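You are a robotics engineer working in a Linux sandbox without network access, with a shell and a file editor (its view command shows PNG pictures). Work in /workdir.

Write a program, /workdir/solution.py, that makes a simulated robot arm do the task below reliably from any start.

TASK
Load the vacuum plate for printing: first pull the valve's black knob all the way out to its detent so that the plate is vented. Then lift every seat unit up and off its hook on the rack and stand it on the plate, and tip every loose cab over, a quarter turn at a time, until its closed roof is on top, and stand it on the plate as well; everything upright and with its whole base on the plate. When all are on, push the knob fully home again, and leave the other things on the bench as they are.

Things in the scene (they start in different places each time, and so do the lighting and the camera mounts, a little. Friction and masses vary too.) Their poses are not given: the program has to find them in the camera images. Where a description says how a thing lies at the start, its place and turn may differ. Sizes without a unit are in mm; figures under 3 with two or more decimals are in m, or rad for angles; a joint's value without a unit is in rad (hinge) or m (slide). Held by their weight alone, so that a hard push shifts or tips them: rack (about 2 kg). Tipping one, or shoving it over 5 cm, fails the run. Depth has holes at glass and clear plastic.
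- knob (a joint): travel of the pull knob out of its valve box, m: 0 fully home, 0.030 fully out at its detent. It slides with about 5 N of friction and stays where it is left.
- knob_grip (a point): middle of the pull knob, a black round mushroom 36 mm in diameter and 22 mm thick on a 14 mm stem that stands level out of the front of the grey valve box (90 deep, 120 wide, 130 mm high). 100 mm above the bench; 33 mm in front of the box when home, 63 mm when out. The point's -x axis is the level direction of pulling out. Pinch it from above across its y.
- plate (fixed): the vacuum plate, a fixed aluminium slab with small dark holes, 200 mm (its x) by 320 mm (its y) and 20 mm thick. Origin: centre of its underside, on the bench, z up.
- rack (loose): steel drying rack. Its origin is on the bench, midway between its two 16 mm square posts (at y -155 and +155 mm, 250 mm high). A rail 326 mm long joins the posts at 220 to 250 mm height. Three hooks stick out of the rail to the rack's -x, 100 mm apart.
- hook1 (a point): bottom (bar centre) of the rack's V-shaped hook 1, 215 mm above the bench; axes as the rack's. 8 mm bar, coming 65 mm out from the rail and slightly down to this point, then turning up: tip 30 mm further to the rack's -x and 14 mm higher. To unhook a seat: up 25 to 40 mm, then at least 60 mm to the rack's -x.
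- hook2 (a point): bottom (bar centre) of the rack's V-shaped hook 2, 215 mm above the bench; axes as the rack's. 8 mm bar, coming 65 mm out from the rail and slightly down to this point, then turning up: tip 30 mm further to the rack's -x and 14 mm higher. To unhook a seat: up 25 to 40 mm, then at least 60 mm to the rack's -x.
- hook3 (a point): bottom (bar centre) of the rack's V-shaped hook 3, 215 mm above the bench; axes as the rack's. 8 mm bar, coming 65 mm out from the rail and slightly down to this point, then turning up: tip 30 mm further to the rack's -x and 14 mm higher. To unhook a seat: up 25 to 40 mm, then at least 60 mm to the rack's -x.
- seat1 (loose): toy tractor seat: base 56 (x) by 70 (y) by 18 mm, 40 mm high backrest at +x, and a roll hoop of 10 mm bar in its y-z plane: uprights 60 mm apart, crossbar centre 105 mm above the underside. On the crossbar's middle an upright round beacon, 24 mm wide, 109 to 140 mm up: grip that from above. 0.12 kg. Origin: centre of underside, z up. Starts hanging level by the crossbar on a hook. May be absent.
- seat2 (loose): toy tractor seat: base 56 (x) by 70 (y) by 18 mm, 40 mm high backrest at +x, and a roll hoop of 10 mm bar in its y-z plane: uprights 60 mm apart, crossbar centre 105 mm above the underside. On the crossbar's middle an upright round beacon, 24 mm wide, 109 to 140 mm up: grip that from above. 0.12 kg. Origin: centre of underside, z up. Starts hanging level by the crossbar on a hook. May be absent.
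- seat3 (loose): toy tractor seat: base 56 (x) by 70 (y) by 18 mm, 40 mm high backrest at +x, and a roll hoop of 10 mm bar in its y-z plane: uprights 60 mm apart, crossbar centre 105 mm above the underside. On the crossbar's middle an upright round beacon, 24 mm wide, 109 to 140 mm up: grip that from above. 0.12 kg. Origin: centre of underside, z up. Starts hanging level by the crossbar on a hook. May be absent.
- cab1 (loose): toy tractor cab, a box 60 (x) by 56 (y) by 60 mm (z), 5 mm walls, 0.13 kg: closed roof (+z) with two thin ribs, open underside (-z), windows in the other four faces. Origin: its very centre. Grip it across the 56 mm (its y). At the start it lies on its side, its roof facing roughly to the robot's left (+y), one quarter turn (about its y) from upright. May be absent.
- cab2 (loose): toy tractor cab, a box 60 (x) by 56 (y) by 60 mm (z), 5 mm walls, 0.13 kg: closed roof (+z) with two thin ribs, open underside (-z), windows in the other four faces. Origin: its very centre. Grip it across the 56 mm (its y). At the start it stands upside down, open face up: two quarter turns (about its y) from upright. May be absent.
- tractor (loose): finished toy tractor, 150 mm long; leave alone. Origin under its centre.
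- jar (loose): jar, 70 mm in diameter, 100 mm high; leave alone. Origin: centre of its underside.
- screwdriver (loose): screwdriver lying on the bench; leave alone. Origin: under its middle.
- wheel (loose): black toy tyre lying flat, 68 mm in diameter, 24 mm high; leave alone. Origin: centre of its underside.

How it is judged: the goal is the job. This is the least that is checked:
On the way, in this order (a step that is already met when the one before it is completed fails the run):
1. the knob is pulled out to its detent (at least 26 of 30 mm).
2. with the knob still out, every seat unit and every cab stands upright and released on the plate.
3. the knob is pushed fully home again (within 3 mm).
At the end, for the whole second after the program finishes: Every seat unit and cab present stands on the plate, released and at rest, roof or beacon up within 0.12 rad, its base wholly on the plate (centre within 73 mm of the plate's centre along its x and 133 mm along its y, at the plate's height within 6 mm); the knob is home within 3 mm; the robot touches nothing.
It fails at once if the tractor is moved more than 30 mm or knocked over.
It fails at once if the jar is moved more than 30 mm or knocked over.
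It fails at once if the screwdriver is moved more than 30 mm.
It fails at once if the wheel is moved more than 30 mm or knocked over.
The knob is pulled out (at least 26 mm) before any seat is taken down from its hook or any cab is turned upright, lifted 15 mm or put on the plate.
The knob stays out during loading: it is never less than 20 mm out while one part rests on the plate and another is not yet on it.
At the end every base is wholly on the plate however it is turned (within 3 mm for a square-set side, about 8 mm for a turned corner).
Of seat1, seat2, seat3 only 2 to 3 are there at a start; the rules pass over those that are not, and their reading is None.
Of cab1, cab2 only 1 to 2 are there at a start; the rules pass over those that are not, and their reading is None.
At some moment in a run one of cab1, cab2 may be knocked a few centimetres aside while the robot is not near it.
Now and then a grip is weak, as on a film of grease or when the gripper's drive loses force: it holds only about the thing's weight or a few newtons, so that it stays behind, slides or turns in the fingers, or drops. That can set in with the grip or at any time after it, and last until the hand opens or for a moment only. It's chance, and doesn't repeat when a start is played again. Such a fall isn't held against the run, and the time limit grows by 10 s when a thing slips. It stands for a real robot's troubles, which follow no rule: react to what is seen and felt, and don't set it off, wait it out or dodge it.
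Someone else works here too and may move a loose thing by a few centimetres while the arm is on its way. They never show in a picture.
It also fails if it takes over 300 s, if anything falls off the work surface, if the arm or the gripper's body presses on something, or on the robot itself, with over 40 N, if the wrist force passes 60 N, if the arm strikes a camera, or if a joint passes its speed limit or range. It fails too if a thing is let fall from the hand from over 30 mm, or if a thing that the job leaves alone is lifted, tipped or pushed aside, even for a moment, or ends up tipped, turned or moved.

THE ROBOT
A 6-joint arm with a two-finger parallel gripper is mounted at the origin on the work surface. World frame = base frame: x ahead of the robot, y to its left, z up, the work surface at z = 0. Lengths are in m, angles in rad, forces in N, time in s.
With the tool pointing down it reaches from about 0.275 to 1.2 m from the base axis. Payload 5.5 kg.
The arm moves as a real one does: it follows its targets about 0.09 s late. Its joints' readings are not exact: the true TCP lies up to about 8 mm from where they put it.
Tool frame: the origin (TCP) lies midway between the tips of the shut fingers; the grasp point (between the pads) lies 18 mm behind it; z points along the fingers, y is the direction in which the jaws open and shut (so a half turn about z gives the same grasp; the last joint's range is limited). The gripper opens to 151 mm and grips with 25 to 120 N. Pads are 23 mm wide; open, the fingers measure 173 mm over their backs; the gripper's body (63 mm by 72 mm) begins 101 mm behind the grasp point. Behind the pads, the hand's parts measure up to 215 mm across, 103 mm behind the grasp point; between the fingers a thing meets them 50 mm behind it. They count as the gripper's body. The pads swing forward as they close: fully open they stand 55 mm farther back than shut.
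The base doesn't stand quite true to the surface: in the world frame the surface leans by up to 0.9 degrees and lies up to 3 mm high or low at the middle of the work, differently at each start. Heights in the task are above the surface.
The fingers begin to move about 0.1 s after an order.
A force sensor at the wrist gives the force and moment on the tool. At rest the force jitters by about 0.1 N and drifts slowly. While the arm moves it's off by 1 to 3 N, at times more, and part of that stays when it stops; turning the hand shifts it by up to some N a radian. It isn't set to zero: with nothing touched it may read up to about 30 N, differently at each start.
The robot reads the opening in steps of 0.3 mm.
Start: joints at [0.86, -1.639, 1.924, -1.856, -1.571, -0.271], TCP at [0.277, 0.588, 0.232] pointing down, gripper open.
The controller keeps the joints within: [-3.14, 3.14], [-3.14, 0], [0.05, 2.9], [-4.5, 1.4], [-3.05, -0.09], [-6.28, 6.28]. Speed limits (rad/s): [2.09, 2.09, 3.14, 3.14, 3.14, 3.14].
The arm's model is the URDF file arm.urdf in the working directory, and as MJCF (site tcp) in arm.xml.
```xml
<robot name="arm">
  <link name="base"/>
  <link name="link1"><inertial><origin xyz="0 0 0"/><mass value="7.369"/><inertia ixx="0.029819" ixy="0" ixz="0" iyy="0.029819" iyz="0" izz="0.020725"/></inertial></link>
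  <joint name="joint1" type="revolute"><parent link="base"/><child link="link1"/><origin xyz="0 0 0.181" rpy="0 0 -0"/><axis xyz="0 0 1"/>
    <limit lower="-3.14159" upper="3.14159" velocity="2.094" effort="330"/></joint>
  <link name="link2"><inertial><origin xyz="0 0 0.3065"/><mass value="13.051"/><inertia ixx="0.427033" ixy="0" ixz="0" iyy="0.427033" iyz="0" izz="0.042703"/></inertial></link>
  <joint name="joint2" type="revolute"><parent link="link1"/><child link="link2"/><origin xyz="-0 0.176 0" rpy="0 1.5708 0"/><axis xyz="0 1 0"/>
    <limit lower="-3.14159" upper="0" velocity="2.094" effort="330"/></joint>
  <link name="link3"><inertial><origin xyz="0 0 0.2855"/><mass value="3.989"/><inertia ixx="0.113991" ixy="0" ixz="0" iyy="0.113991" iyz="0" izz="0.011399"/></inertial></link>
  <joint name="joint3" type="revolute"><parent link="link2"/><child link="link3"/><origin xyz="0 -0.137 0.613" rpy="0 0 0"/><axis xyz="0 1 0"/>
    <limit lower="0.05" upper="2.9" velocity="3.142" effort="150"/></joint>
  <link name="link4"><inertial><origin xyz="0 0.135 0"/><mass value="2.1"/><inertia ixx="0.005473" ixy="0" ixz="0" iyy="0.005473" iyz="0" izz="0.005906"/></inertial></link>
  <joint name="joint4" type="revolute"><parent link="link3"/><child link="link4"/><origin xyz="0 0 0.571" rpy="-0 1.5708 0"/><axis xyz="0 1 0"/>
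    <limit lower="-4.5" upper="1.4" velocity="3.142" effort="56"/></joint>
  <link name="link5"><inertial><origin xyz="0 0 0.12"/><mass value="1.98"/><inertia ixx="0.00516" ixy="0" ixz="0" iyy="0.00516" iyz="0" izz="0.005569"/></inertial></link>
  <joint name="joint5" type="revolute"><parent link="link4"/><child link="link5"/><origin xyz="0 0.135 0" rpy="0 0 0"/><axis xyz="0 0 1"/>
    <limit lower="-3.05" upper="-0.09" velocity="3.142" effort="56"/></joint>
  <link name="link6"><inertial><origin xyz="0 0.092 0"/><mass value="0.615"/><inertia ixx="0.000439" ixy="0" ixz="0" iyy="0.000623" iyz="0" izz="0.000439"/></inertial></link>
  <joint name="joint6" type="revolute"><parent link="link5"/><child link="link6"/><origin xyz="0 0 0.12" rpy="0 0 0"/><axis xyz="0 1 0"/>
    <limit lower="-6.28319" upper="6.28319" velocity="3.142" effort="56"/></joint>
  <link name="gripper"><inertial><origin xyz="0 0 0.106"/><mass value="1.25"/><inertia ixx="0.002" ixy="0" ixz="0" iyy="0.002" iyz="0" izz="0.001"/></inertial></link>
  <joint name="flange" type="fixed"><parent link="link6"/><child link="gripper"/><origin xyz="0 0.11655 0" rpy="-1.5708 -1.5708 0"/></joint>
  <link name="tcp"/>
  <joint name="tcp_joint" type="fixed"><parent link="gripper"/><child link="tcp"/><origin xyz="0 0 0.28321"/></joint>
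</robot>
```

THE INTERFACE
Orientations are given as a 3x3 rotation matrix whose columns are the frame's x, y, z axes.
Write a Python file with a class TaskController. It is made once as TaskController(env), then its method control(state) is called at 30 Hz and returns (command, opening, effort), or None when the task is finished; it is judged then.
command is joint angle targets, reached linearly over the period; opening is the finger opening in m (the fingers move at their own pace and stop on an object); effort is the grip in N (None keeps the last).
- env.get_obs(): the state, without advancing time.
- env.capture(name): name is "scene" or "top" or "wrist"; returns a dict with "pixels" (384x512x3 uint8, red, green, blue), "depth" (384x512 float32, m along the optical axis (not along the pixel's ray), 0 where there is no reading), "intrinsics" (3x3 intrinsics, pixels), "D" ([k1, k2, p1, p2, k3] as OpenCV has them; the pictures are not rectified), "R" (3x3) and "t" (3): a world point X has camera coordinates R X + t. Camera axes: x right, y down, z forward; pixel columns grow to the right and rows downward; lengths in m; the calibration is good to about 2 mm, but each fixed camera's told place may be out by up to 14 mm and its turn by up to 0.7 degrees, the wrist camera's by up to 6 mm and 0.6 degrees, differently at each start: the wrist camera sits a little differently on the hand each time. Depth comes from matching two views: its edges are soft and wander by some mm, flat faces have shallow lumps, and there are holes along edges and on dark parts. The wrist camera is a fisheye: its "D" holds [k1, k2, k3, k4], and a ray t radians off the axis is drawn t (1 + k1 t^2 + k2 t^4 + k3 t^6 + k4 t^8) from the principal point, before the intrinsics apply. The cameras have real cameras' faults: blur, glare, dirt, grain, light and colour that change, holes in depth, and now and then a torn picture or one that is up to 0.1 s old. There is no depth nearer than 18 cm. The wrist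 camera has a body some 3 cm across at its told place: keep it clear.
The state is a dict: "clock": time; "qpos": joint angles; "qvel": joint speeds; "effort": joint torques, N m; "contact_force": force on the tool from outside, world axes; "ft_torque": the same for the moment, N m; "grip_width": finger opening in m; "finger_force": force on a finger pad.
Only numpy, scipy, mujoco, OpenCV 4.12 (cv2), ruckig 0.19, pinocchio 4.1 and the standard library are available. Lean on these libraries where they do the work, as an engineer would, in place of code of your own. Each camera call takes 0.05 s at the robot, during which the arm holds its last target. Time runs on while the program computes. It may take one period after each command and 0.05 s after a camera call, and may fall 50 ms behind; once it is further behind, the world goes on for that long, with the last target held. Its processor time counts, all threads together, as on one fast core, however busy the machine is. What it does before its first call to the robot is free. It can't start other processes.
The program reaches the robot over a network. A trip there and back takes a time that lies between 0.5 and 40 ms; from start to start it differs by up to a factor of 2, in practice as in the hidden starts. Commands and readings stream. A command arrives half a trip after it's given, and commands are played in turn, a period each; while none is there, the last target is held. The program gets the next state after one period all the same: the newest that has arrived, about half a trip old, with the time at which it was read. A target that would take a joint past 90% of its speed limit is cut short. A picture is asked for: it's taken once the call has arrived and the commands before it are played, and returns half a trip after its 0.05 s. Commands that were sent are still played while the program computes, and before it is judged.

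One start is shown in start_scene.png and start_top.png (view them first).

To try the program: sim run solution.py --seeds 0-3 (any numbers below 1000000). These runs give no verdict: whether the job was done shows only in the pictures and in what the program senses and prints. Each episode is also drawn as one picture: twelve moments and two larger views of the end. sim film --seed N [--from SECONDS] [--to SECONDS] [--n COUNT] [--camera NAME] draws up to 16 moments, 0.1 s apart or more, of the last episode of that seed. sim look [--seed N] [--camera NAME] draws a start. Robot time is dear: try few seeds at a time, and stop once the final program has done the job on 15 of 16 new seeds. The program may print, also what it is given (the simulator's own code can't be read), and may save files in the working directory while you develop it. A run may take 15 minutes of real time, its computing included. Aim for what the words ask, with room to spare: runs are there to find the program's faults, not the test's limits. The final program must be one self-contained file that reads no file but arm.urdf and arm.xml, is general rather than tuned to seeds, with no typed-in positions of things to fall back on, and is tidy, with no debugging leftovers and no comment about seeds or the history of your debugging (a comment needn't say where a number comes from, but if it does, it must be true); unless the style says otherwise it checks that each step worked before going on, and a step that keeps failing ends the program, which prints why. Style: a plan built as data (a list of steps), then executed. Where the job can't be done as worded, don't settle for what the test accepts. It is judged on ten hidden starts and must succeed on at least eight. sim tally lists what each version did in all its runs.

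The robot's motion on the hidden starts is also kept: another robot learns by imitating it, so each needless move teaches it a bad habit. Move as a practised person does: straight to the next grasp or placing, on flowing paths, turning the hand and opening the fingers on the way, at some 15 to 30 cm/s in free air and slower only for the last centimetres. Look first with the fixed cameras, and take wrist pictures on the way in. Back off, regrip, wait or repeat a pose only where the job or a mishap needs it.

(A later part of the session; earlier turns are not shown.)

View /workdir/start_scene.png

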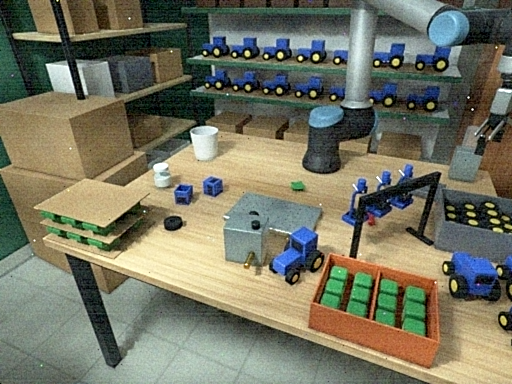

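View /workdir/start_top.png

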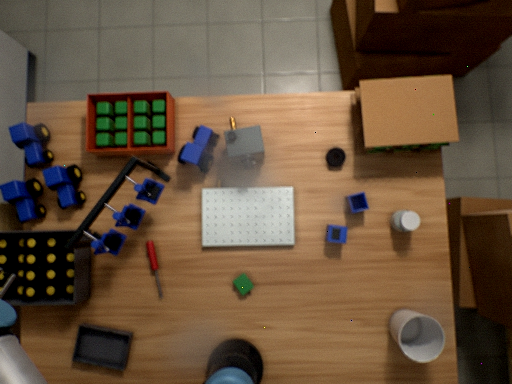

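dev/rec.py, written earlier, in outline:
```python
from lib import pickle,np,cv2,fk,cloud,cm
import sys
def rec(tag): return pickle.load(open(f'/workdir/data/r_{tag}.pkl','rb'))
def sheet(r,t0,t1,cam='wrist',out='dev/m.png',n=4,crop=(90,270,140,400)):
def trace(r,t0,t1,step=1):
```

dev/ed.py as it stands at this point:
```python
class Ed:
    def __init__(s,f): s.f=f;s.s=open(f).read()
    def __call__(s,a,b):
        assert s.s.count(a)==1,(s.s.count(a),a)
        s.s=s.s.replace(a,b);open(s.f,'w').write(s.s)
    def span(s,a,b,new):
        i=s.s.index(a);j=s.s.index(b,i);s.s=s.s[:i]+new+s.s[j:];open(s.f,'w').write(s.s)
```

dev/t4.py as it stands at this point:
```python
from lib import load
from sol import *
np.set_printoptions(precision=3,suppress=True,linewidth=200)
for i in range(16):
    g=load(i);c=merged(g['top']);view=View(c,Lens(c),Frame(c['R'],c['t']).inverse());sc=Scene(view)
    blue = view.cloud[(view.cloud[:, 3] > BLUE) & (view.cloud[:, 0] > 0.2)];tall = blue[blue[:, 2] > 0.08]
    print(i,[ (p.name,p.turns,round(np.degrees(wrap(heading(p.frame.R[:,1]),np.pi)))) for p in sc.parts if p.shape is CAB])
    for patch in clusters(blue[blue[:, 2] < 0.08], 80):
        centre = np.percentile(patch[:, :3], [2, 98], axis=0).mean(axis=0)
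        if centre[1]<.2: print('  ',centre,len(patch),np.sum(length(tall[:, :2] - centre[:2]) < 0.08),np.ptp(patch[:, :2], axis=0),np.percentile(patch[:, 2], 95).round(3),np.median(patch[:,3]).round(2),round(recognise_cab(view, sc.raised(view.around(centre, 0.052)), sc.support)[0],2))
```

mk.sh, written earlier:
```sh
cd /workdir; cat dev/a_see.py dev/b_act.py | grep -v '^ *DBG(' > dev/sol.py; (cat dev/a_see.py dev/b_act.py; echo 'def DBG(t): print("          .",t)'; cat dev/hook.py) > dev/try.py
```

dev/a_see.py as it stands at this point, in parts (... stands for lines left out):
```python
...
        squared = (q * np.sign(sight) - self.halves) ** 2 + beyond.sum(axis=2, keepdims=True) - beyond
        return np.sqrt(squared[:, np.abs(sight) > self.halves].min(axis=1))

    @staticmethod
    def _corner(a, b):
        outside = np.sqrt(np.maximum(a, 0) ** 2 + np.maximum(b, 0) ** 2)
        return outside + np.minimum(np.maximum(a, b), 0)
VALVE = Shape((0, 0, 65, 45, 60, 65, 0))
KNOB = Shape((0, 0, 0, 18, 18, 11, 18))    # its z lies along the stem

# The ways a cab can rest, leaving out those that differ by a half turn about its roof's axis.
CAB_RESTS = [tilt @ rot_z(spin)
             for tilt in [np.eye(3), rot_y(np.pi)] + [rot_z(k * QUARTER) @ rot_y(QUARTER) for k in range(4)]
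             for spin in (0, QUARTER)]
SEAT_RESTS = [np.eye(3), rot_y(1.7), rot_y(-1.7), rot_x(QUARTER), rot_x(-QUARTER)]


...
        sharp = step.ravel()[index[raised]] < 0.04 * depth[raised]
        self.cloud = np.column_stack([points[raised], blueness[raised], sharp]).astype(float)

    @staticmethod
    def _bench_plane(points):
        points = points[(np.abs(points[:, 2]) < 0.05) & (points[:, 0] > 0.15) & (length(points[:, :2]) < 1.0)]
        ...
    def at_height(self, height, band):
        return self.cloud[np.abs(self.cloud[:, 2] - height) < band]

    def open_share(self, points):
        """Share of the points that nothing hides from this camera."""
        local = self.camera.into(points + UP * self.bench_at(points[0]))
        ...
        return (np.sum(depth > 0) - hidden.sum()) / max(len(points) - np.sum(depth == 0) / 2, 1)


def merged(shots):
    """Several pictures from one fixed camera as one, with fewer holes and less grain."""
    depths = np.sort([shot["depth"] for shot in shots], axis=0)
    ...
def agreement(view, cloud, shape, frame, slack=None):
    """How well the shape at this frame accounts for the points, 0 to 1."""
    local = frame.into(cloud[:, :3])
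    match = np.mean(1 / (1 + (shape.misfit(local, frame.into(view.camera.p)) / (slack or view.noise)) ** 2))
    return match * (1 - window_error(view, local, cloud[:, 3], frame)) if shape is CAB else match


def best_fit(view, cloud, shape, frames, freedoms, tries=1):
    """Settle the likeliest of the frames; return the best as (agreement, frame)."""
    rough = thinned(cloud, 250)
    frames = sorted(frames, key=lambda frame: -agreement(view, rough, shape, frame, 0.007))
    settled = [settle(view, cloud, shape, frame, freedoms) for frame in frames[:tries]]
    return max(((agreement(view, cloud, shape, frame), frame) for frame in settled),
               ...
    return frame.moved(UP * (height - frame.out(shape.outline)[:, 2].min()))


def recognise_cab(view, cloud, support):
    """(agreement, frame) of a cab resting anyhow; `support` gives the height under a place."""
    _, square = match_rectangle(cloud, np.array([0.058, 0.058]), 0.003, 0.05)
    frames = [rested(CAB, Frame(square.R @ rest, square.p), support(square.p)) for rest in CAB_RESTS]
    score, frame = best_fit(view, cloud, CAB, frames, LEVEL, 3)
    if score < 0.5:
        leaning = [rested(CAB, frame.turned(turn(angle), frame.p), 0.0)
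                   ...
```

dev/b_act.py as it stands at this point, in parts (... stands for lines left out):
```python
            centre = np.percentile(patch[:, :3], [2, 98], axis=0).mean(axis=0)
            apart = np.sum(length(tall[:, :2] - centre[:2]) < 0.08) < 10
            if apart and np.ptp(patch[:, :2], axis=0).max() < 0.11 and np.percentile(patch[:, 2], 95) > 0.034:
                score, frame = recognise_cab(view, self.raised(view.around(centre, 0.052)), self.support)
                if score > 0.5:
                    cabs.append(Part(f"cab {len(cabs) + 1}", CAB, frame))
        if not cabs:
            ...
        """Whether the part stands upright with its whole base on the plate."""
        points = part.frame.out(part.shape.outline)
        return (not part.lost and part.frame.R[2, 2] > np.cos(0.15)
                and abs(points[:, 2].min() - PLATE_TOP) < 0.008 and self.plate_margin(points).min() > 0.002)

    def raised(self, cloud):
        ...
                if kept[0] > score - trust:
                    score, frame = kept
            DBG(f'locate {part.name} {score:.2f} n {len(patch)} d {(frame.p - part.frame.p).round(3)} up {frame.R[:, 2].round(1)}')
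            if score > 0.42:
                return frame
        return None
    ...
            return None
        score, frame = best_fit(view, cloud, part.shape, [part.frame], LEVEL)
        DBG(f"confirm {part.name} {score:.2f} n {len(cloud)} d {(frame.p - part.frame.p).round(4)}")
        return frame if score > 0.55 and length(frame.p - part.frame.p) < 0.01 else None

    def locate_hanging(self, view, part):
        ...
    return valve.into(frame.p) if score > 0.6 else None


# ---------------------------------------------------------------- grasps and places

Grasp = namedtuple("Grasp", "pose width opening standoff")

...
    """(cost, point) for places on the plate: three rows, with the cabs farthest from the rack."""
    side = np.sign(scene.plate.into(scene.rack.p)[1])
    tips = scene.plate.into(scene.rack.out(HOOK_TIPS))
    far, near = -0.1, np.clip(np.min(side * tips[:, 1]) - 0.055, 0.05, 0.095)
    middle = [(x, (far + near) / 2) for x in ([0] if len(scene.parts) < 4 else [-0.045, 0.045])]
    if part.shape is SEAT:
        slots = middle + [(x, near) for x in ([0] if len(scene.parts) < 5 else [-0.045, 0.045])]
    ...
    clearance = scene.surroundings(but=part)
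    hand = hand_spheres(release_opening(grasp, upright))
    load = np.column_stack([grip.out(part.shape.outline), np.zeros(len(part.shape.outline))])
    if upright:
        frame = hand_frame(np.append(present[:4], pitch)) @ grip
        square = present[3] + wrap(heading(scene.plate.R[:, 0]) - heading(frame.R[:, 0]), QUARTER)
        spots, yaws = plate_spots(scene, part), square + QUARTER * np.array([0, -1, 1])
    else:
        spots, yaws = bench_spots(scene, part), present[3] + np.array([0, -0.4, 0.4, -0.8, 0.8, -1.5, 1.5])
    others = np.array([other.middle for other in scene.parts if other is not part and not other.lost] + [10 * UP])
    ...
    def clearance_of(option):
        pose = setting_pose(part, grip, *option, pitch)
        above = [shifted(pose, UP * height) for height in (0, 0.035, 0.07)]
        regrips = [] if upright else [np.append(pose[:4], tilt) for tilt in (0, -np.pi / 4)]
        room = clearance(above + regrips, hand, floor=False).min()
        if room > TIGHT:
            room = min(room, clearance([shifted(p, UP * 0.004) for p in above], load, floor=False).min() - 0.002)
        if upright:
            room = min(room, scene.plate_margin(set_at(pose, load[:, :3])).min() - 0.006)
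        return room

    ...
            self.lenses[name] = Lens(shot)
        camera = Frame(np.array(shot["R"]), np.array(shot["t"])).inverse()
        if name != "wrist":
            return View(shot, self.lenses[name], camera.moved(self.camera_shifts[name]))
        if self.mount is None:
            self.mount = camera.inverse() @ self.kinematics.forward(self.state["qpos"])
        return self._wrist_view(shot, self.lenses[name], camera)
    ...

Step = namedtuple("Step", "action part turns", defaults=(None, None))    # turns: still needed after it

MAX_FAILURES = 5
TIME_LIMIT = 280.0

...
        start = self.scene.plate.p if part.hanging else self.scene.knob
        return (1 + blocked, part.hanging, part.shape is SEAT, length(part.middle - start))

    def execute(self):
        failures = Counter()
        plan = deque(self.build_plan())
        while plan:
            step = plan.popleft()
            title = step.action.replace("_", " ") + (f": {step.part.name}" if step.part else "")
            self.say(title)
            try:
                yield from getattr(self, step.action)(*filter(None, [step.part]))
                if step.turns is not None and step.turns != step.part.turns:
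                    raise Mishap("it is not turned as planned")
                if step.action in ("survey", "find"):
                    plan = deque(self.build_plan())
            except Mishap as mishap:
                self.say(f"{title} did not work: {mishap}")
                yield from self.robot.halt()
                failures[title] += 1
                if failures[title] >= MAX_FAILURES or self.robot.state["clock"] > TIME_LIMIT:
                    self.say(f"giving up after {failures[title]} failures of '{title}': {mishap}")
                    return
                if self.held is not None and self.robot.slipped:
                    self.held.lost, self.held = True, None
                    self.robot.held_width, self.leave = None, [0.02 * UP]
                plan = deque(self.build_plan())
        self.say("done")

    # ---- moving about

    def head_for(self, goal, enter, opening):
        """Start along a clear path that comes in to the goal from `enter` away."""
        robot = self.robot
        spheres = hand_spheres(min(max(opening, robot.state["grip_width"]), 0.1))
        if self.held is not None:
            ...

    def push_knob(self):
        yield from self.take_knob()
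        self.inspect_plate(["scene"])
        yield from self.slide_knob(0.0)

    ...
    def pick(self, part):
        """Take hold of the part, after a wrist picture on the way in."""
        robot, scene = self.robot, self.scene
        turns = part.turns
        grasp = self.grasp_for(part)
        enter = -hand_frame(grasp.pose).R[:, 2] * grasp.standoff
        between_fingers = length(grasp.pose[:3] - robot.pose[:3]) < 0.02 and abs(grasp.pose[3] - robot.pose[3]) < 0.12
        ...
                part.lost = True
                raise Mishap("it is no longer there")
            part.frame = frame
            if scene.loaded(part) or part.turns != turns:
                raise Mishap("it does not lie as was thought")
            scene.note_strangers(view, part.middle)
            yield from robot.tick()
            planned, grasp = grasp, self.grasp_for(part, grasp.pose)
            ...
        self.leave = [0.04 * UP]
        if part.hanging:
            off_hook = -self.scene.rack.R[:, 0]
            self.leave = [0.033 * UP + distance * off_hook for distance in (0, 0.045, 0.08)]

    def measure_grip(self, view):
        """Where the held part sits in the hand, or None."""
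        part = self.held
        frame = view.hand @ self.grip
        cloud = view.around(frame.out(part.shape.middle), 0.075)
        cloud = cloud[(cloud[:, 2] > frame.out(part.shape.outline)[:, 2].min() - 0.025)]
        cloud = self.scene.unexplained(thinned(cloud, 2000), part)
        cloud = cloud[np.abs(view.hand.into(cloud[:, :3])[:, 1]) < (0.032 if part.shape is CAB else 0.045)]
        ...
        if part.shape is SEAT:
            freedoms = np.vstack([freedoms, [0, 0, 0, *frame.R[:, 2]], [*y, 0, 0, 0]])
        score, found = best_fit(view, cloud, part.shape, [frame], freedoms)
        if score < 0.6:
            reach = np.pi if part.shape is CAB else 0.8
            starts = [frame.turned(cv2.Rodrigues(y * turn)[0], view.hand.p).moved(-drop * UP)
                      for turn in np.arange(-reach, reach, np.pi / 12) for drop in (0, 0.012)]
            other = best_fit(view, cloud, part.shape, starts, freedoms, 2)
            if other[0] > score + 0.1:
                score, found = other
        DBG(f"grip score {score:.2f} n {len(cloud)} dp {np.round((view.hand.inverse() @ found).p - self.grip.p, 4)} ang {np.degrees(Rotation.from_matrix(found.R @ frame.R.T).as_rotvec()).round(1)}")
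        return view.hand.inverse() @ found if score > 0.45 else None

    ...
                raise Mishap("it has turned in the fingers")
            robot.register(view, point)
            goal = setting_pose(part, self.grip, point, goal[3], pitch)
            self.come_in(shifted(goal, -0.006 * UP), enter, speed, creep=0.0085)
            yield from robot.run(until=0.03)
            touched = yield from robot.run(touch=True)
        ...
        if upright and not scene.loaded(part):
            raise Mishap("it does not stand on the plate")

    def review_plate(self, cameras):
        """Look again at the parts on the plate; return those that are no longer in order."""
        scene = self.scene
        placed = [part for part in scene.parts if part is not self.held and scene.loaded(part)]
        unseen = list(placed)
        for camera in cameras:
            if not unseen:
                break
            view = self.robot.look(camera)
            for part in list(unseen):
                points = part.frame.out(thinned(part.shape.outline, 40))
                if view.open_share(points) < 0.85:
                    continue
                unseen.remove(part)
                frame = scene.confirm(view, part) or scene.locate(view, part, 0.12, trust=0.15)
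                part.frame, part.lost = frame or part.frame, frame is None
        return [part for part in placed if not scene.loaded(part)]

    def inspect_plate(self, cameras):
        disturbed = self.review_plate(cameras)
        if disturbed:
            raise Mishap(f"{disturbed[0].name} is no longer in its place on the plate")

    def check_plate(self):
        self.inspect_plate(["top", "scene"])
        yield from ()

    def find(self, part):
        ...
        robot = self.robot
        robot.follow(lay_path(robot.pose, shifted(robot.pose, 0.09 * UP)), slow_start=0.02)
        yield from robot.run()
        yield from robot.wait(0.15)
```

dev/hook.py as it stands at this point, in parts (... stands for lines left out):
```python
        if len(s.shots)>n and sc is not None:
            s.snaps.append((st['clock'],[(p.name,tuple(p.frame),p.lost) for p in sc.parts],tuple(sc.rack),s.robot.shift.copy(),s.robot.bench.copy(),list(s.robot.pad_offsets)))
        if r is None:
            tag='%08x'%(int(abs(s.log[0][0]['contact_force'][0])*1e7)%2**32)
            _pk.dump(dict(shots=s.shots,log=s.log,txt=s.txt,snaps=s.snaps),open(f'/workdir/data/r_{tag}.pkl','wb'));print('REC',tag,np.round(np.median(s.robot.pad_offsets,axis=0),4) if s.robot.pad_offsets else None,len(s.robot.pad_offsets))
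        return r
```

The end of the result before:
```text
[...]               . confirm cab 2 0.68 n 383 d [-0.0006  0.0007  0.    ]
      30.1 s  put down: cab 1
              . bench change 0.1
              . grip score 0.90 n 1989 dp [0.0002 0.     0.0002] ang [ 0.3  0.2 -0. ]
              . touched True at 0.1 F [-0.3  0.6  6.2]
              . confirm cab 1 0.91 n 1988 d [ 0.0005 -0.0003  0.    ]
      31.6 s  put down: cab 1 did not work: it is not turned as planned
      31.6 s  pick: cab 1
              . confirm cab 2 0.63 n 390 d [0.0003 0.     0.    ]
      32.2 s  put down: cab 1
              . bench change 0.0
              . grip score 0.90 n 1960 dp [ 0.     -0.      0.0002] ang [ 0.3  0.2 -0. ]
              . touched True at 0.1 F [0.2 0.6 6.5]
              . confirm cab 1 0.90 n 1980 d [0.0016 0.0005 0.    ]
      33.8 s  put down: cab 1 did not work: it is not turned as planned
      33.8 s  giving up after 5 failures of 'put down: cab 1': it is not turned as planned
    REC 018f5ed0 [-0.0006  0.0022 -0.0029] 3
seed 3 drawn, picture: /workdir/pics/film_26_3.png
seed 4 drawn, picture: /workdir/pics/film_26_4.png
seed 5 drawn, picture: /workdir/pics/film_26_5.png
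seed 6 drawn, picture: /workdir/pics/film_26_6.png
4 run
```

```bash
cd /workdir; python3 -c "
import sys;sys.path.insert(0,'dev')
from rec import *
r=rec('00a9ff3d');sheet(r,7,18.5,n=5);sheet(r,18,33,'top','dev/m2.png',n=3,crop=(130,290,140,340));trace(r,13.5,17.9,4)"
```

View /workdir/dev/m.png

View /workdir/dev/m2.png

```text
13.59 cmd [ 593.1 -374.    28.7] [-91. -30.] meas [ 591.2 -373.9   19.8] F [-0.3  2.3  1.1] w 79.9 ff 0.0 cpu 0
13.72 cmd [ 593.  -374.5   28.7] [-91. -40.] meas [ 591.4 -374.5   19.9] F [1.  1.6 0.3] w 79.9 ff 0.0 cpu 0
13.86 cmd [ 593.  -375.    28.6] [-91. -44.] meas [ 591.1 -374.5   19.6] F [-0.2  2.5 -0.9] w 79.9 ff 0.0 cpu 0
13.99 cmd [ 593.  -375.3   28.5] [-91. -45.] meas [ 590.6 -374.4   19.1] F [ 0.1  1.8 -0.8] w 79.9 ff 0.0 cpu 0
14.12 cmd [ 593.  -375.3   28.5] [-91. -45.] meas [ 590.7 -374.8   19.5] F [-0.4  0.8  0.2] w 79.9 ff 0.0 cpu 0
14.26 cmd [ 593.  -375.3   28.5] [-91. -45.] meas [ 590.8 -375.1   19.9] F [ 0.1  0.3 -0.1] w 63.0 ff 0.0 cpu 0
14.39 cmd [ 593.  -375.3   28.6] [-91. -45.] meas [ 590.9 -375.2   20.2] F [0.2 0.3 0.8] w 55.4 ff 27.4 cpu 12
14.53 cmd [ 593.  -375.3   32. ] [-91. -45.] meas [ 590.8 -375.2   20.2] F [ 0.1  0.2 -1.1] w 55.4 ff 26.3 cpu 0
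14.66 cmd [ 593.  -375.3   43.6] [-91. -45.] meas [ 590.7 -375.1   23.9] F [ 0.1  0.3 -0.5] w 55.9 ff 4.6 cpu 0
14.79 cmd [ 587.8 -368.2   58.8] [-91. -45.] meas [ 590.6 -374.9   35.5] F [ 0.5 -1.2 -0.8] w 55.9 ff 4.0 cpu 0
14.93 cmd [ 572.9 -348.1   69.2] [-91. -41.] meas [ 585.  -367.2   50.1] F [ 1.5 -0.8 -0.3] w 55.9 ff 2.5 cpu 0
15.06 cmd [ 557.1 -326.8   76.5] [-91. -34.] meas [ 570.3 -347.5   60. ] F [-0.6  2.7 -1.6] w 54.6 ff 33.5 cpu 0
15.19 cmd [ 543.8 -308.9   81.6] [-91. -25.] meas [ 555.  -326.7   67.8] F [-2.6  0.1  0.5] w 54.6 ff 33.5 cpu 0
15.32 cmd [ 531.8 -292.6   85.8] [-90. -17.] meas [ 541.7 -308.9   73.5] F [ 0.6 -1.1 -0.9] w 54.6 ff 33.5 cpu 0
15.46 cmd [ 520.4 -277.3   89.3] [-90.  -7.] meas [ 529.6 -292.6   77.9] F [-0.2 -0.8  0.6] w 54.6 ff 33.5 cpu 0
15.59 cmd [ 509.3 -262.3   92.6] [-90.   2.] meas [ 518.1 -277.2   81.7] F [-0.7 -1.6 -0.1] w 54.6 ff 33.5 cpu 0
15.72 cmd [ 498.1 -247.2   95.7] [-89.  11.] meas [ 506.9 -262.2   85.2] F [ 0.3 -1.5 -0.5] w 54.6 ff 33.5 cpu 0
15.86 cmd [ 486.5 -231.5   98.7] [-89.  20.] meas [ 495.7 -247.1   88.6] F [ 1.1 -3.   0.1] w 54.6 ff 33.5 cpu 0
15.99 cmd [ 474.  -214.6  101.7] [-88.  29.] meas [ 484.  -231.3   91.8] F [-0.2 -2.1 -0.4] w 54.6 ff 33.5 cpu 1
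16.12 cmd [ 459.6 -195.2  104.4] [-88.  37.] meas [ 471.4 -214.3   95. ] F [ 1.1 -2.4  0.8] w 54.6 ff 33.5 cpu 0
16.26 cmd [ 443.3 -173.1  106. ] [-88.  43.] meas [ 457.  -194.9   97.9] F [ 0.9 -1.5 -0.7] w 54.6 ff 33.5 cpu 0
16.39 cmd [ 430.7 -156.1  103.4] [-88.  45.] meas [ 441.  -173.3   99.5] F [ 0.1 -0.9 -1.6] w 54.6 ff 33.5 cpu 0
16.59 cmd [ 428.  -152.4   89.8] [-88.  45.] meas [ 426.4 -153.2   93.4] F [-0.7  1.5 -2.8] w 54.6 ff 33.5 cpu 15
16.73 cmd [ 427.9 -150.8   89.1] [-88.  45.] meas [ 425.8 -152.3   85.8] F [ 0.  -0.2 -2.1] w 54.6 ff 33.5 cpu 0
16.86 cmd [ 427.6 -142.4   93.8] [-88.  45.] meas [ 425.7 -150.2   85.3] F [-0.1 -1.1 -0.4] w 54.6 ff 33.5 cpu 0
16.99 cmd [ 427.2 -133.3   87.1] [-88.  45.] meas [ 425.5 -142.    89.5] F [0.9 0.3 2.3] w 54.6 ff 33.5 cpu 0
17.12 cmd [ 427.2 -132.6   71.4] [-88.  45.] meas [ 425.3 -134.    82.7] F [ 0.7 -0.   0.8] w 54.6 ff 33.5 cpu 0
17.26 cmd [ 427.2 -132.6   65.1] [-88.  45.] meas [ 425.1 -132.5   68. ] F [ 0.5  0.1 -0.6] w 54.6 ff 33.5 cpu 0
17.39 cmd [ 427.2 -132.6   63.5] [-88.  45.] meas [ 424.9 -132.3   61.4] F [-0.6  0.4 -0.4] w 54.6 ff 33.5 cpu 0
17.52 cmd [ 427.2 -132.6   61.9] [-88.  45.] meas [ 425.1 -132.5   59.6] F [-0.2 -0.6  1.9] w 54.6 ff 33.7 cpu 0
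17.66 cmd [ 427.2 -132.6   63.1] [-88.  45.] meas [ 425.1 -132.5   59. ] F [-0.1  1.5  0.1] w 54.6 ff 33.9 cpu 0
17.86 cmd [ 427.2 -132.6   63.4] [-88.  45.] meas [ 425.1 -132.5   59.4] F [-0.   0.  -1.7] w 71.1 ff 0.0 cpu 1
```

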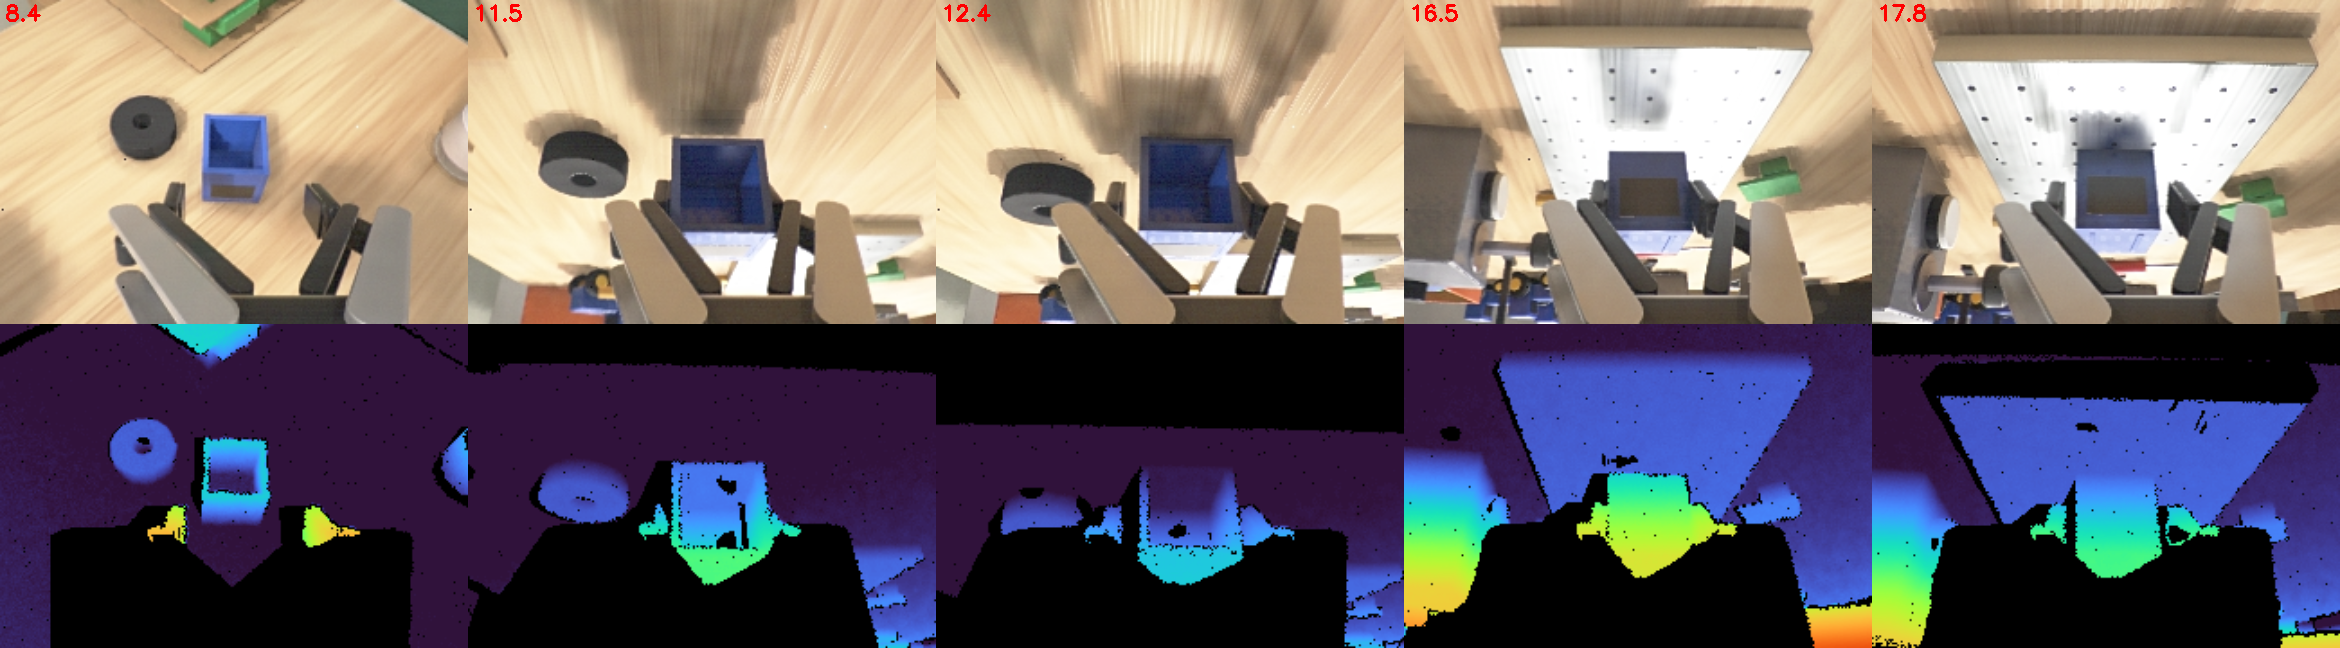

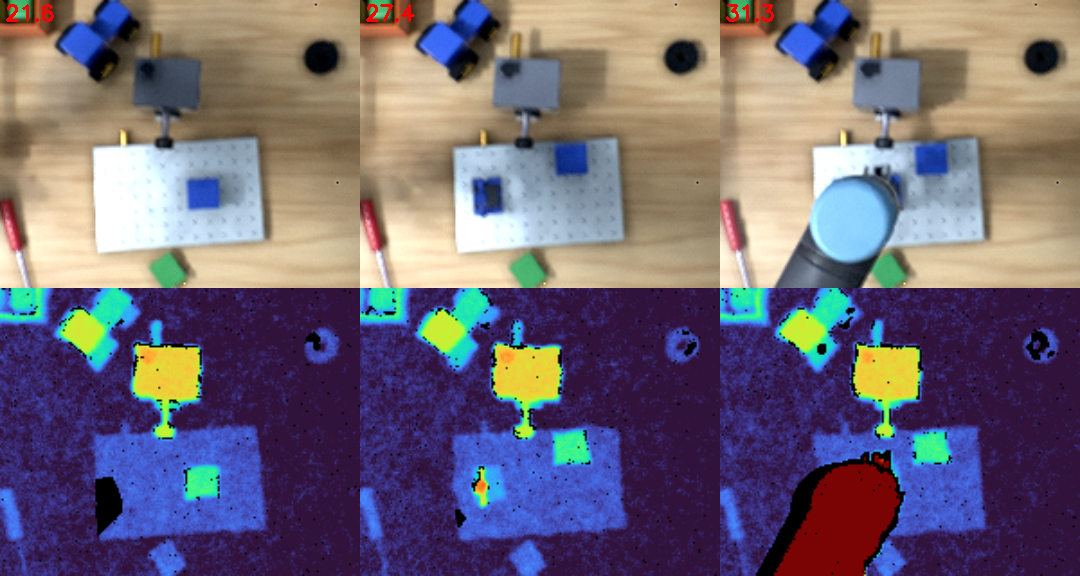

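```bash
cd /workdir/dev; python3 - <<'E'
from ed import Ed
R=Ed('a_see.py')
R('''    @staticmethod
    def _corner''','''    def hides(self, points, eye):
        """Which points the shape itself would hide from the eye, by more than a wall's thickness."""
        ray = eye - points
        ray = (ray / length(ray)[:, None] + 1e-9)[:, None]
        middle, spread = (self.centres - points[:, None]) / ray, (self.halves - 0.002) / np.abs(ray)
        enter, leave = (middle - spread).max(axis=2), (middle + spread).min(axis=2)
        return np.any((enter < leave) & (enter > 0.012), axis=1)

    @staticmethod
    def _corner''')
R('''    match = np.mean(1 / (1 + (shape.misfit(local, frame.into(view.camera.p)) / (slack or view.noise)) ** 2))
''','''    eye = frame.into(view.camera.p)
    match = np.mean(~shape.hides(local, eye) / (1 + (shape.misfit(local, eye) / (slack or view.noise)) ** 2))
''')
R("    rough = thinned(cloud, 250)\n","    rough, cloud = thinned(cloud, 250 if len(frames) < 50 else 100), thinned(cloud, 800)\n")
R('''def recognise_cab(view, cloud, support):''','''def recognise_cab(view, cloud, support, rests=CAB_RESTS):''')
R("for rest in CAB_RESTS]\n    score","for rest in rests]\n    score")
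R('''SEAT_RESTS =''','''CAB_STARTS = [rest for rest in CAB_RESTS if rest[2, 2] < 0.5 and abs(rest[2, 1]) < 0.5]
SEAT_RESTS =''')
R.span("    def open_share","def merged",'''    def sees(self, points):
        """Shares of the points that are not hidden by other things, and that are seen through."""
        local = self.camera.into(points + UP * self.bench_at(points[0]))
        pixels = np.round(self.lens.pixels(local)).astype(int)
        u, v = np.clip(pixels, 0, np.array(self.depth.shape[::-1]) - 1).T
        depth = self.depth[v, u]
        unhidden = depth > local[:, 2] - 0.08
        return unhidden.mean(), np.mean(depth > local[:, 2] + 0.02)

    def cut_out(self, centres, radii):
        """Forget the points in these spheres."""
        near = np.flatnonzero(length(self.cloud[:, :2] - centres[:, :2].mean(axis=0)) < 0.25)
        gaps, index = cKDTree(centres).query(self.cloud[near, :3])
        self.cloud = np.delete(self.cloud, near[gaps < radii[index]], axis=0)


''')
R("# The ways a cab can rest","""# Points just under a cab's roof and a seat's cushion, well inside their outlines.
CORES = {shape: np.array([(x, y, z) for x in np.linspace(-0.02, 0.02, 5) for y in np.linspace(-0.02, 0.02, 5)])
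         for shape, z in ((CAB, 0.022), (SEAT, 0.015))}

# The ways a cab can rest""")
R=Ed('b_act.py')
R("score, frame = recognise_cab(view, self.raised(view.around(centre, 0.052)), self.support)\n                if score > 0.5:",
  "cloud = self.raised(view.around(centre, 0.052))\n                score, frame = recognise_cab(view, cloud, self.support, CAB_STARTS)\n                DBG(f'survey cab {score:.2f}')\n                if score > 0.35:")
R("self.plate_margin(points).min() > 0.002)","self.plate_margin(points).min() > 0.005)")
R("scene.plate_margin(set_at(pose, load[:, :3])).min() - 0.006","scene.plate_margin(set_at(pose, load[:, :3])).min() - 0.008")
R("frame if score > 0.55 and length(frame.p - part.frame.p) < 0.01 else None","frame if score > 0.45 and length(frame.p - part.frame.p) < 4 * view.noise else None")
R("            if score > 0.42:","            if score > 0.4:")
R('''            return View(shot, self.lenses[name], camera.moved(self.camera_shifts[name]))
''','''            view = View(shot, self.lenses[name], camera.moved(self.camera_shifts[name]))
            hand = hand_spheres(self.state["grip_width"])
            view.cut_out(hand_frame(self.measured_pose()).out(hand[:, :3]), hand[:, 3] + 0.012)
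            return view
''')
R("regrips = [] if upright else [np.append(pose[:4], tilt) for tilt in (0, -np.pi / 4)]","regrips = [] if upright else [np.append(pose[:4], tilt) for tilt in (0, next_pitch)]")
R('''    if upright:
        frame = hand_frame(np.append(present[:4], pitch)) @ grip
''','''    frame = hand_frame(np.append(present[:4], pitch)) @ grip
    next_pitch = -np.sign(righting_turn(frame, present[3])) * QUARTER / 2
    if upright:
''')
R("[0.033 * UP +","[0.037 * UP +")
R("creep=0.0085","creep=0.009")
R("    far, near = -0.1, np.clip(np.min(side * tips[:, 1]) - 0.055, 0.05, 0.095)\n","    near = np.clip(np.min(side * tips[:, 1]) - 0.055, 0.05, 0.095)\n    far = max(near - 0.175, -0.1)\n")
# in-hand search
R("cloud = view.around(frame.out(part.shape.middle), 0.075)","cloud = view.around(frame.out(part.shape.middle), 0.085)")
R("[:, 2].min() - 0.025)]","[:, 2].min() - 0.035)]")
R.span("        if score < 0.6:\n            reach","        DBG(f\"grip",'''        if score < 0.7:
            other = best_fit(view, cloud, part.shape, list(slipped_frames(part.shape, frame, view.hand, cloud)), freedoms, 3)
            if other[0] > score + 0.1:
                score, found = other
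''')
R('''# ---------------------------------------------------------------- grasps and places
''','''def slipped_frames(shape, frame, hand, cloud):
    """Where a held part may have got to by turning and sliding between the pads."""
    reach = np.pi if shape is CAB else 0.9
    for angle in np.arange(-reach, reach, np.pi / 12):
        turned = frame.turned(cv2.Rodrigues(hand.R[:, 1] * angle)[0], hand.p)
        if shape is SEAT:
            yield from (turned.moved(-slide * turned.R[:, 2]) for slide in (0, 0.01, 0.02))
            continue
        low, high = np.percentile(turned.into(cloud[:, :3]), [2, 98], axis=0)
        in_plane = np.abs(hand.R[:, 1] @ turned.R) < 0.5
        for shift in set(itertools.product(*zip((low + 0.03) * in_plane, (high - 0.03) * in_plane))):
            yield turned.moved(turned.R @ shift)


# ---------------------------------------------------------------- grasps and places
''')
R.span("    def review_plate","    def inspect_plate",'''    def review_plate(self, cameras):
        """Look again at the parts on the plate; return those that are no longer in order."""
        scene, robot = self.scene, self.robot
        placed = [part for part in scene.parts if part is not self.held and scene.loaded(part)]
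        unseen = [part for part in placed if length(part.middle[:2] - robot.pose[:2]) > 0.05]
        for camera in cameras:
            if not unseen:
                break
            view = robot.look(camera)
            for part in list(unseen):
                unhidden, seen_through = view.sees(part.frame.out(CORES[part.shape]))
                DBG(f"review {camera} {part.name} {unhidden:.2f} {seen_through:.2f}")
                if unhidden > 0.85 or seen_through > 0.3:
                    unseen.remove(part)
                    if seen_through > 0.3 or scene.confirm(view, part) is None:
                        frame = scene.locate(view, part, 0.13, trust=0.15)
                        part.frame, part.lost = frame or part.frame, frame is None and seen_through > 0.3
        return [part for part in placed if not scene.loaded(part)]

''')
R('self.inspect_plate(["scene"])','self.inspect_plate(["top", "scene"])')
R('''        yield from robot.wait(0.15)
''','''        self.inspect_plate(["top", "scene"])
''')
R('''            if scene.loaded(part) or part.turns != turns:
                raise Mishap("it does not lie as was thought")
''','''            if scene.loaded(part):
                raise Mishap("it stands on the plate after all")
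''')
R("        turns = part.turns\n        grasp =","        grasp =")
R('''                if step.turns is not None and step.turns != step.part.turns:
                    raise Mishap("it is not turned as planned")
                if step.action in ("survey", "find"):
                    plan = deque(self.build_plan())
''','''                if step.action in ("survey", "find") or step.turns is not None and step.turns != step.part.turns:
                    tries[title] += 1
                    plan = deque(self.build_plan())
''')
R.span("    def execute(self):","    # ---- moving about",'''    def execute(self):
        setbacks = Counter()
        plan = deque(self.build_plan())
        while plan:
            step = plan.popleft()
            title = step.action.replace("_", " ") + (f": {step.part.name}" if step.part else "")
            self.say(title)
            try:
                yield from getattr(self, step.action)(*filter(None, [step.part]))
                if step.turns is not None and step.turns != step.part.turns:
                    raise Mishap(f"it now needs {step.part.turns} more quarter turns, not {step.turns}")
            except Mishap as mishap:
                self.say(f"{title}: {mishap}")
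                yield from self.robot.halt()
                setbacks[title] += 1
                if setbacks[title] >= MAX_SETBACKS or self.robot.state["clock"] > TIME_LIMIT:
                    self.say(f"giving up: '{title}' has failed {setbacks[title]} times, last because {mishap}")
                    return
                if self.held is not None and self.robot.slipped:
                    self.held.lost, self.held = True, None
                    self.robot.held_width, self.leave = None, [0.02 * UP]
                plan.clear()
            if not plan and (step.action != "withdraw" or not self.finished):
                plan.extend(self.build_plan())
        self.say("done")

    @property
    def finished(self):
        return self.knob_state == "home" and all(self.scene.loaded(part) for part in self.scene.parts)

''')
R("MAX_FAILURES = 5","MAX_SETBACKS = 6")
R=Ed('hook.py')
R("            tag='%08x'","""            ff=[(l[0]['clock'],l[0]['finger_force']) for l,m in zip(s.log[3:],s.log) if l[2]==0 and m[2]==0 and m[0]['finger_force']>15 and l[0]['finger_force']<12]
            print('WEAK',[round(t,1) for t,f in ff][::3],'maxcpu',sorted([(round(l[3]*1e3),round(l[0]['clock'],1)) for l in s.log])[-4:])
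            tag='%08x'""")
E
cd ..; sh dev/mk.sh; python3 dev/t4.py | grep '^[0-9]' | tr '\n' ' '; OMP_NUM_THREADS=1 python3 dev/t3.py | grep -E "MISHAP|NO GR|Trace|Error"; sim run dev/try.py --seeds 6-9 > dev/out.txt; grep -vE "bench change|review|confirm .* 0\.[5-9]|grip score 0.[89]|hanging .* 0.[78]|locate .* 0.[789]|touched True at [01]" dev/out.txt
```

```text
0 [('cab 1', 1, -22)] 1 [('cab 1', 1, 38), ('cab 2', 2, 49)] 2 [('cab 1', 1, -13), ('cab 2', 2, 11)] 3 [('cab 1', 2, -60), ('cab 2', 1, 18)] 4 [('cab 1', 1, 7)] 5 [('cab 1', 1, 40), ('cab 2', 2, 33)] 6 [('cab 1', 2, 47)] 7 [('cab 1', 1, 11)] 8 [('cab 1', 2, -58)] 9 [('cab 1', 2, 1)] 10 [('cab 1', 2, -13)] 11 [('cab 1', 2, 26), ('cab 2', 1, 11)] 12 [('cab 1', 1, 41), ('cab 2', 2, -82)] 13 [('cab 1', 1, 13), ('cab 2', 2, 57)] 14 [('cab 1', 2, 87)] 15 [('cab 1', 1, -19)]    MISHAP there is no room to set it down
seed 6: ran (47.58 s, 0.18 s of it while the program computed)
  peaks (forces smoothed over 0.04 s; joint_speed as a share of its limit): {'wrist_N': 20.35, 'joint_speed': 0.82}; upsets: ['cab1 knocked at 28.8 s']
  printed:
       0.0 s  survey
              . survey cab 0.60
              . survey cab 0.56
       0.0 s  found cab 1 (1 turns), cab 2 (2 turns), seat 1 (0 turns), seat 2 (0 turns)
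       0.0 s  pull knob
              . knob closed, F [-4.3  3.1  7.2]
       6.2 s  knob moved 30.4 mm, end stop felt, seen 29.3 mm out
       6.2 s  pick: cab 2
       9.5 s  put down: cab 2
              . grip score 0.67 n 1989 dp [ 0.0014 -0.     -0.0005] ang [ 0.1  0.1 -0. ]
      12.1 s  pick: cab 2
      14.1 s  put down: cab 2
      18.0 s  pick: cab 1
      21.4 s  put down: cab 1
      23.3 s  put down: cab 1: it now needs 1 more quarter turns, not 0
      23.3 s  pick: cab 1
      24.7 s  put down: cab 1
      27.6 s  pick: seat 1
              . locate cab 1 0.62 n 369 d [0.014 0.042 0.   ] up [ 0. -0.  1.]
      31.2 s  put down: seat 1
      33.8 s  pick: seat 2
      36.7 s  put down: seat 2
      40.5 s  check plate
      40.5 s  push knob
              . knob closed, F [-2.8  0.8  5. ]
      45.2 s  knob moved 30.2 mm, end stop felt, seen 0.1 mm out
      45.2 s  withdraw
      46.1 s  done
    WEAK [] maxcpu [(92, 43.5), (127, 40.5), (165, 36.7), (495, 0.0)]
    REC 018f5ed0 [-0.0006  0.0021 -0.003 ] 6
seed 7: ran (32.18 s, 0.15 s of it while the program computed)
  peaks (forces smoothed over 0.04 s; joint_speed as a share of its limit): {'wrist_N': 20.52, 'joint_speed': 0.68}; upsets: ['cab1 knocked at 14.6 s']
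  printed:
       0.0 s  survey
              . survey cab 0.57
       0.0 s  found cab 1 (1 turns), seat 1 (0 turns), seat 2 (0 turns)
       0.0 s  pull knob
              . knob closed, F [3.  9.7 3.5]
       6.7 s  knob moved 28.9 mm, end stop felt, seen 29.1 mm out
       6.7 s  pick: cab 1
       9.9 s  put down: cab 1
      13.0 s  pick: seat 1
              . locate cab 1 0.60 n 375 d [-0.051  0.014  0.   ] up [-0. -0.  1.]
      16.5 s  put down: seat 1
      19.1 s  pick: seat 2
      22.2 s  put down: seat 2
      24.7 s  check plate
      24.7 s  push knob
              . knob closed, F [ 1.8 10.4  5.3]
      29.8 s  knob moved 30.1 mm, end stop felt, seen -1.0 mm out
      29.8 s  withdraw
      30.7 s  done
    WEAK [] maxcpu [(80, 27.9), (81, 30.7), (103, 24.7), (420, 0.0)]
    REC 00dd8caa [-0.0012 -0.0012 -0.0022] 3
seed 8: ran (51.66 s, 0.07 s of it while the program computed)
  peaks (forces smoothed over 0.04 s; joint_speed as a share of its limit): {'wrist_N': 18.59, 'joint_speed': 0.6}; upsets: ['cab2 was moved 16 mm at 8.3 s', 'cab2 knocked at 29.2 s']
  printed:
       0.0 s  survey
              . survey cab 0.57
       0.0 s  found cab 1 (2 turns), seat 1 (0 turns), seat 2 (0 turns), seat 3 (0 turns)
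       0.0 s  pull knob
              . knob closed, F [-0.6  7.6  7. ]
       7.3 s  knob moved 29.9 mm, end stop felt, seen 29.7 mm out
       7.3 s  pick: cab 1
      11.1 s  put down: cab 1
      13.8 s  pick: cab 1
      15.8 s  put down: cab 1
      19.3 s  pick: seat 1
      23.0 s  put down: seat 1
      25.9 s  pick: seat 2
      29.3 s  put down: seat 2
      32.2 s  pick: seat 3
              . locate cab 1 0.62 n 347 d [0.022 0.042 0.   ] up [ 0. -0.  1.]
      35.6 s  pick: seat 3: cab 1 is no longer in its place on the plate
      35.6 s  put down: seat 3
      39.8 s  pick: cab 1
      43.1 s  put down: cab 1
      44.9 s  check plate
      44.9 s  push knob
              . knob closed, F [ 1.  10.   6.5]
      49.3 s  knob moved 30.2 mm, end stop felt, seen -0.2 mm out
      49.3 s  withdraw
      50.2 s  done
    WEAK [] maxcpu [(79, 35.2), (87, 35.6), (101, 44.9), (444, 0.0)]
    REC 001544ff [-0.0019 -0.0012 -0.0015] 8
seed 9: ran (39.33 s, 0.07 s of it while the program computed)
  peaks (forces smoothed over 0.04 s; joint_speed as a share of its limit): {'wrist_N': 19.57, 'joint_speed': 0.77}; upsets: ['cab2 was moved 22 mm at 8.3 s']
  printed:
       0.0 s  survey
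              . survey cab 0.57
       0.0 s  found cab 1 (2 turns), seat 1 (0 turns), seat 2 (0 turns)
       0.0 s  pull knob
              . knob closed, F [-1.9  2.6  5. ]
       6.9 s  knob moved 29.2 mm, end stop felt, seen 30.5 mm out
       6.9 s  pick: cab 1
      10.7 s  put down: cab 1
      13.2 s  pick: cab 1
      15.2 s  put down: cab 1
              . grip score 0.71 n 1997 dp [-0.0016  0.      0.0038] ang [ 0.4  0.  -0. ]
              . touched True at -0.2 F [-1.5 -1.6 14.5]
      18.3 s  pick: seat 1
              . hanging seat 1 0.69 d [-0.001 -0.005  0.001]
      22.5 s  put down: seat 1
      25.6 s  pick: seat 2
              . hanging seat 2 0.69 d [-0.002 -0.003  0.001]
      29.2 s  put down: seat 2
      32.2 s  check plate
      32.2 s  push knob
              . knob closed, F [-2.1  2.8  5. ]
      37.0 s  knob moved 30.3 mm, end stop felt, seen 0.1 mm out
      37.0 s  withdraw
      37.9 s  done
    WEAK [] maxcpu [(57, 9.0), (72, 37.9), (103, 32.2), (433, 0.0)]
    REC 01958d7e [ 0.0004  0.0029 -0.0024] 7
seed 6 drawn, picture: /workdir/pics/film_30_6.png
seed 7 drawn, picture: /workdir/pics/film_30_7.png
seed 8 drawn, picture: /workdir/pics/film_30_8.png
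seed 9 drawn, picture: /workdir/pics/film_30_9.png
4 run
```

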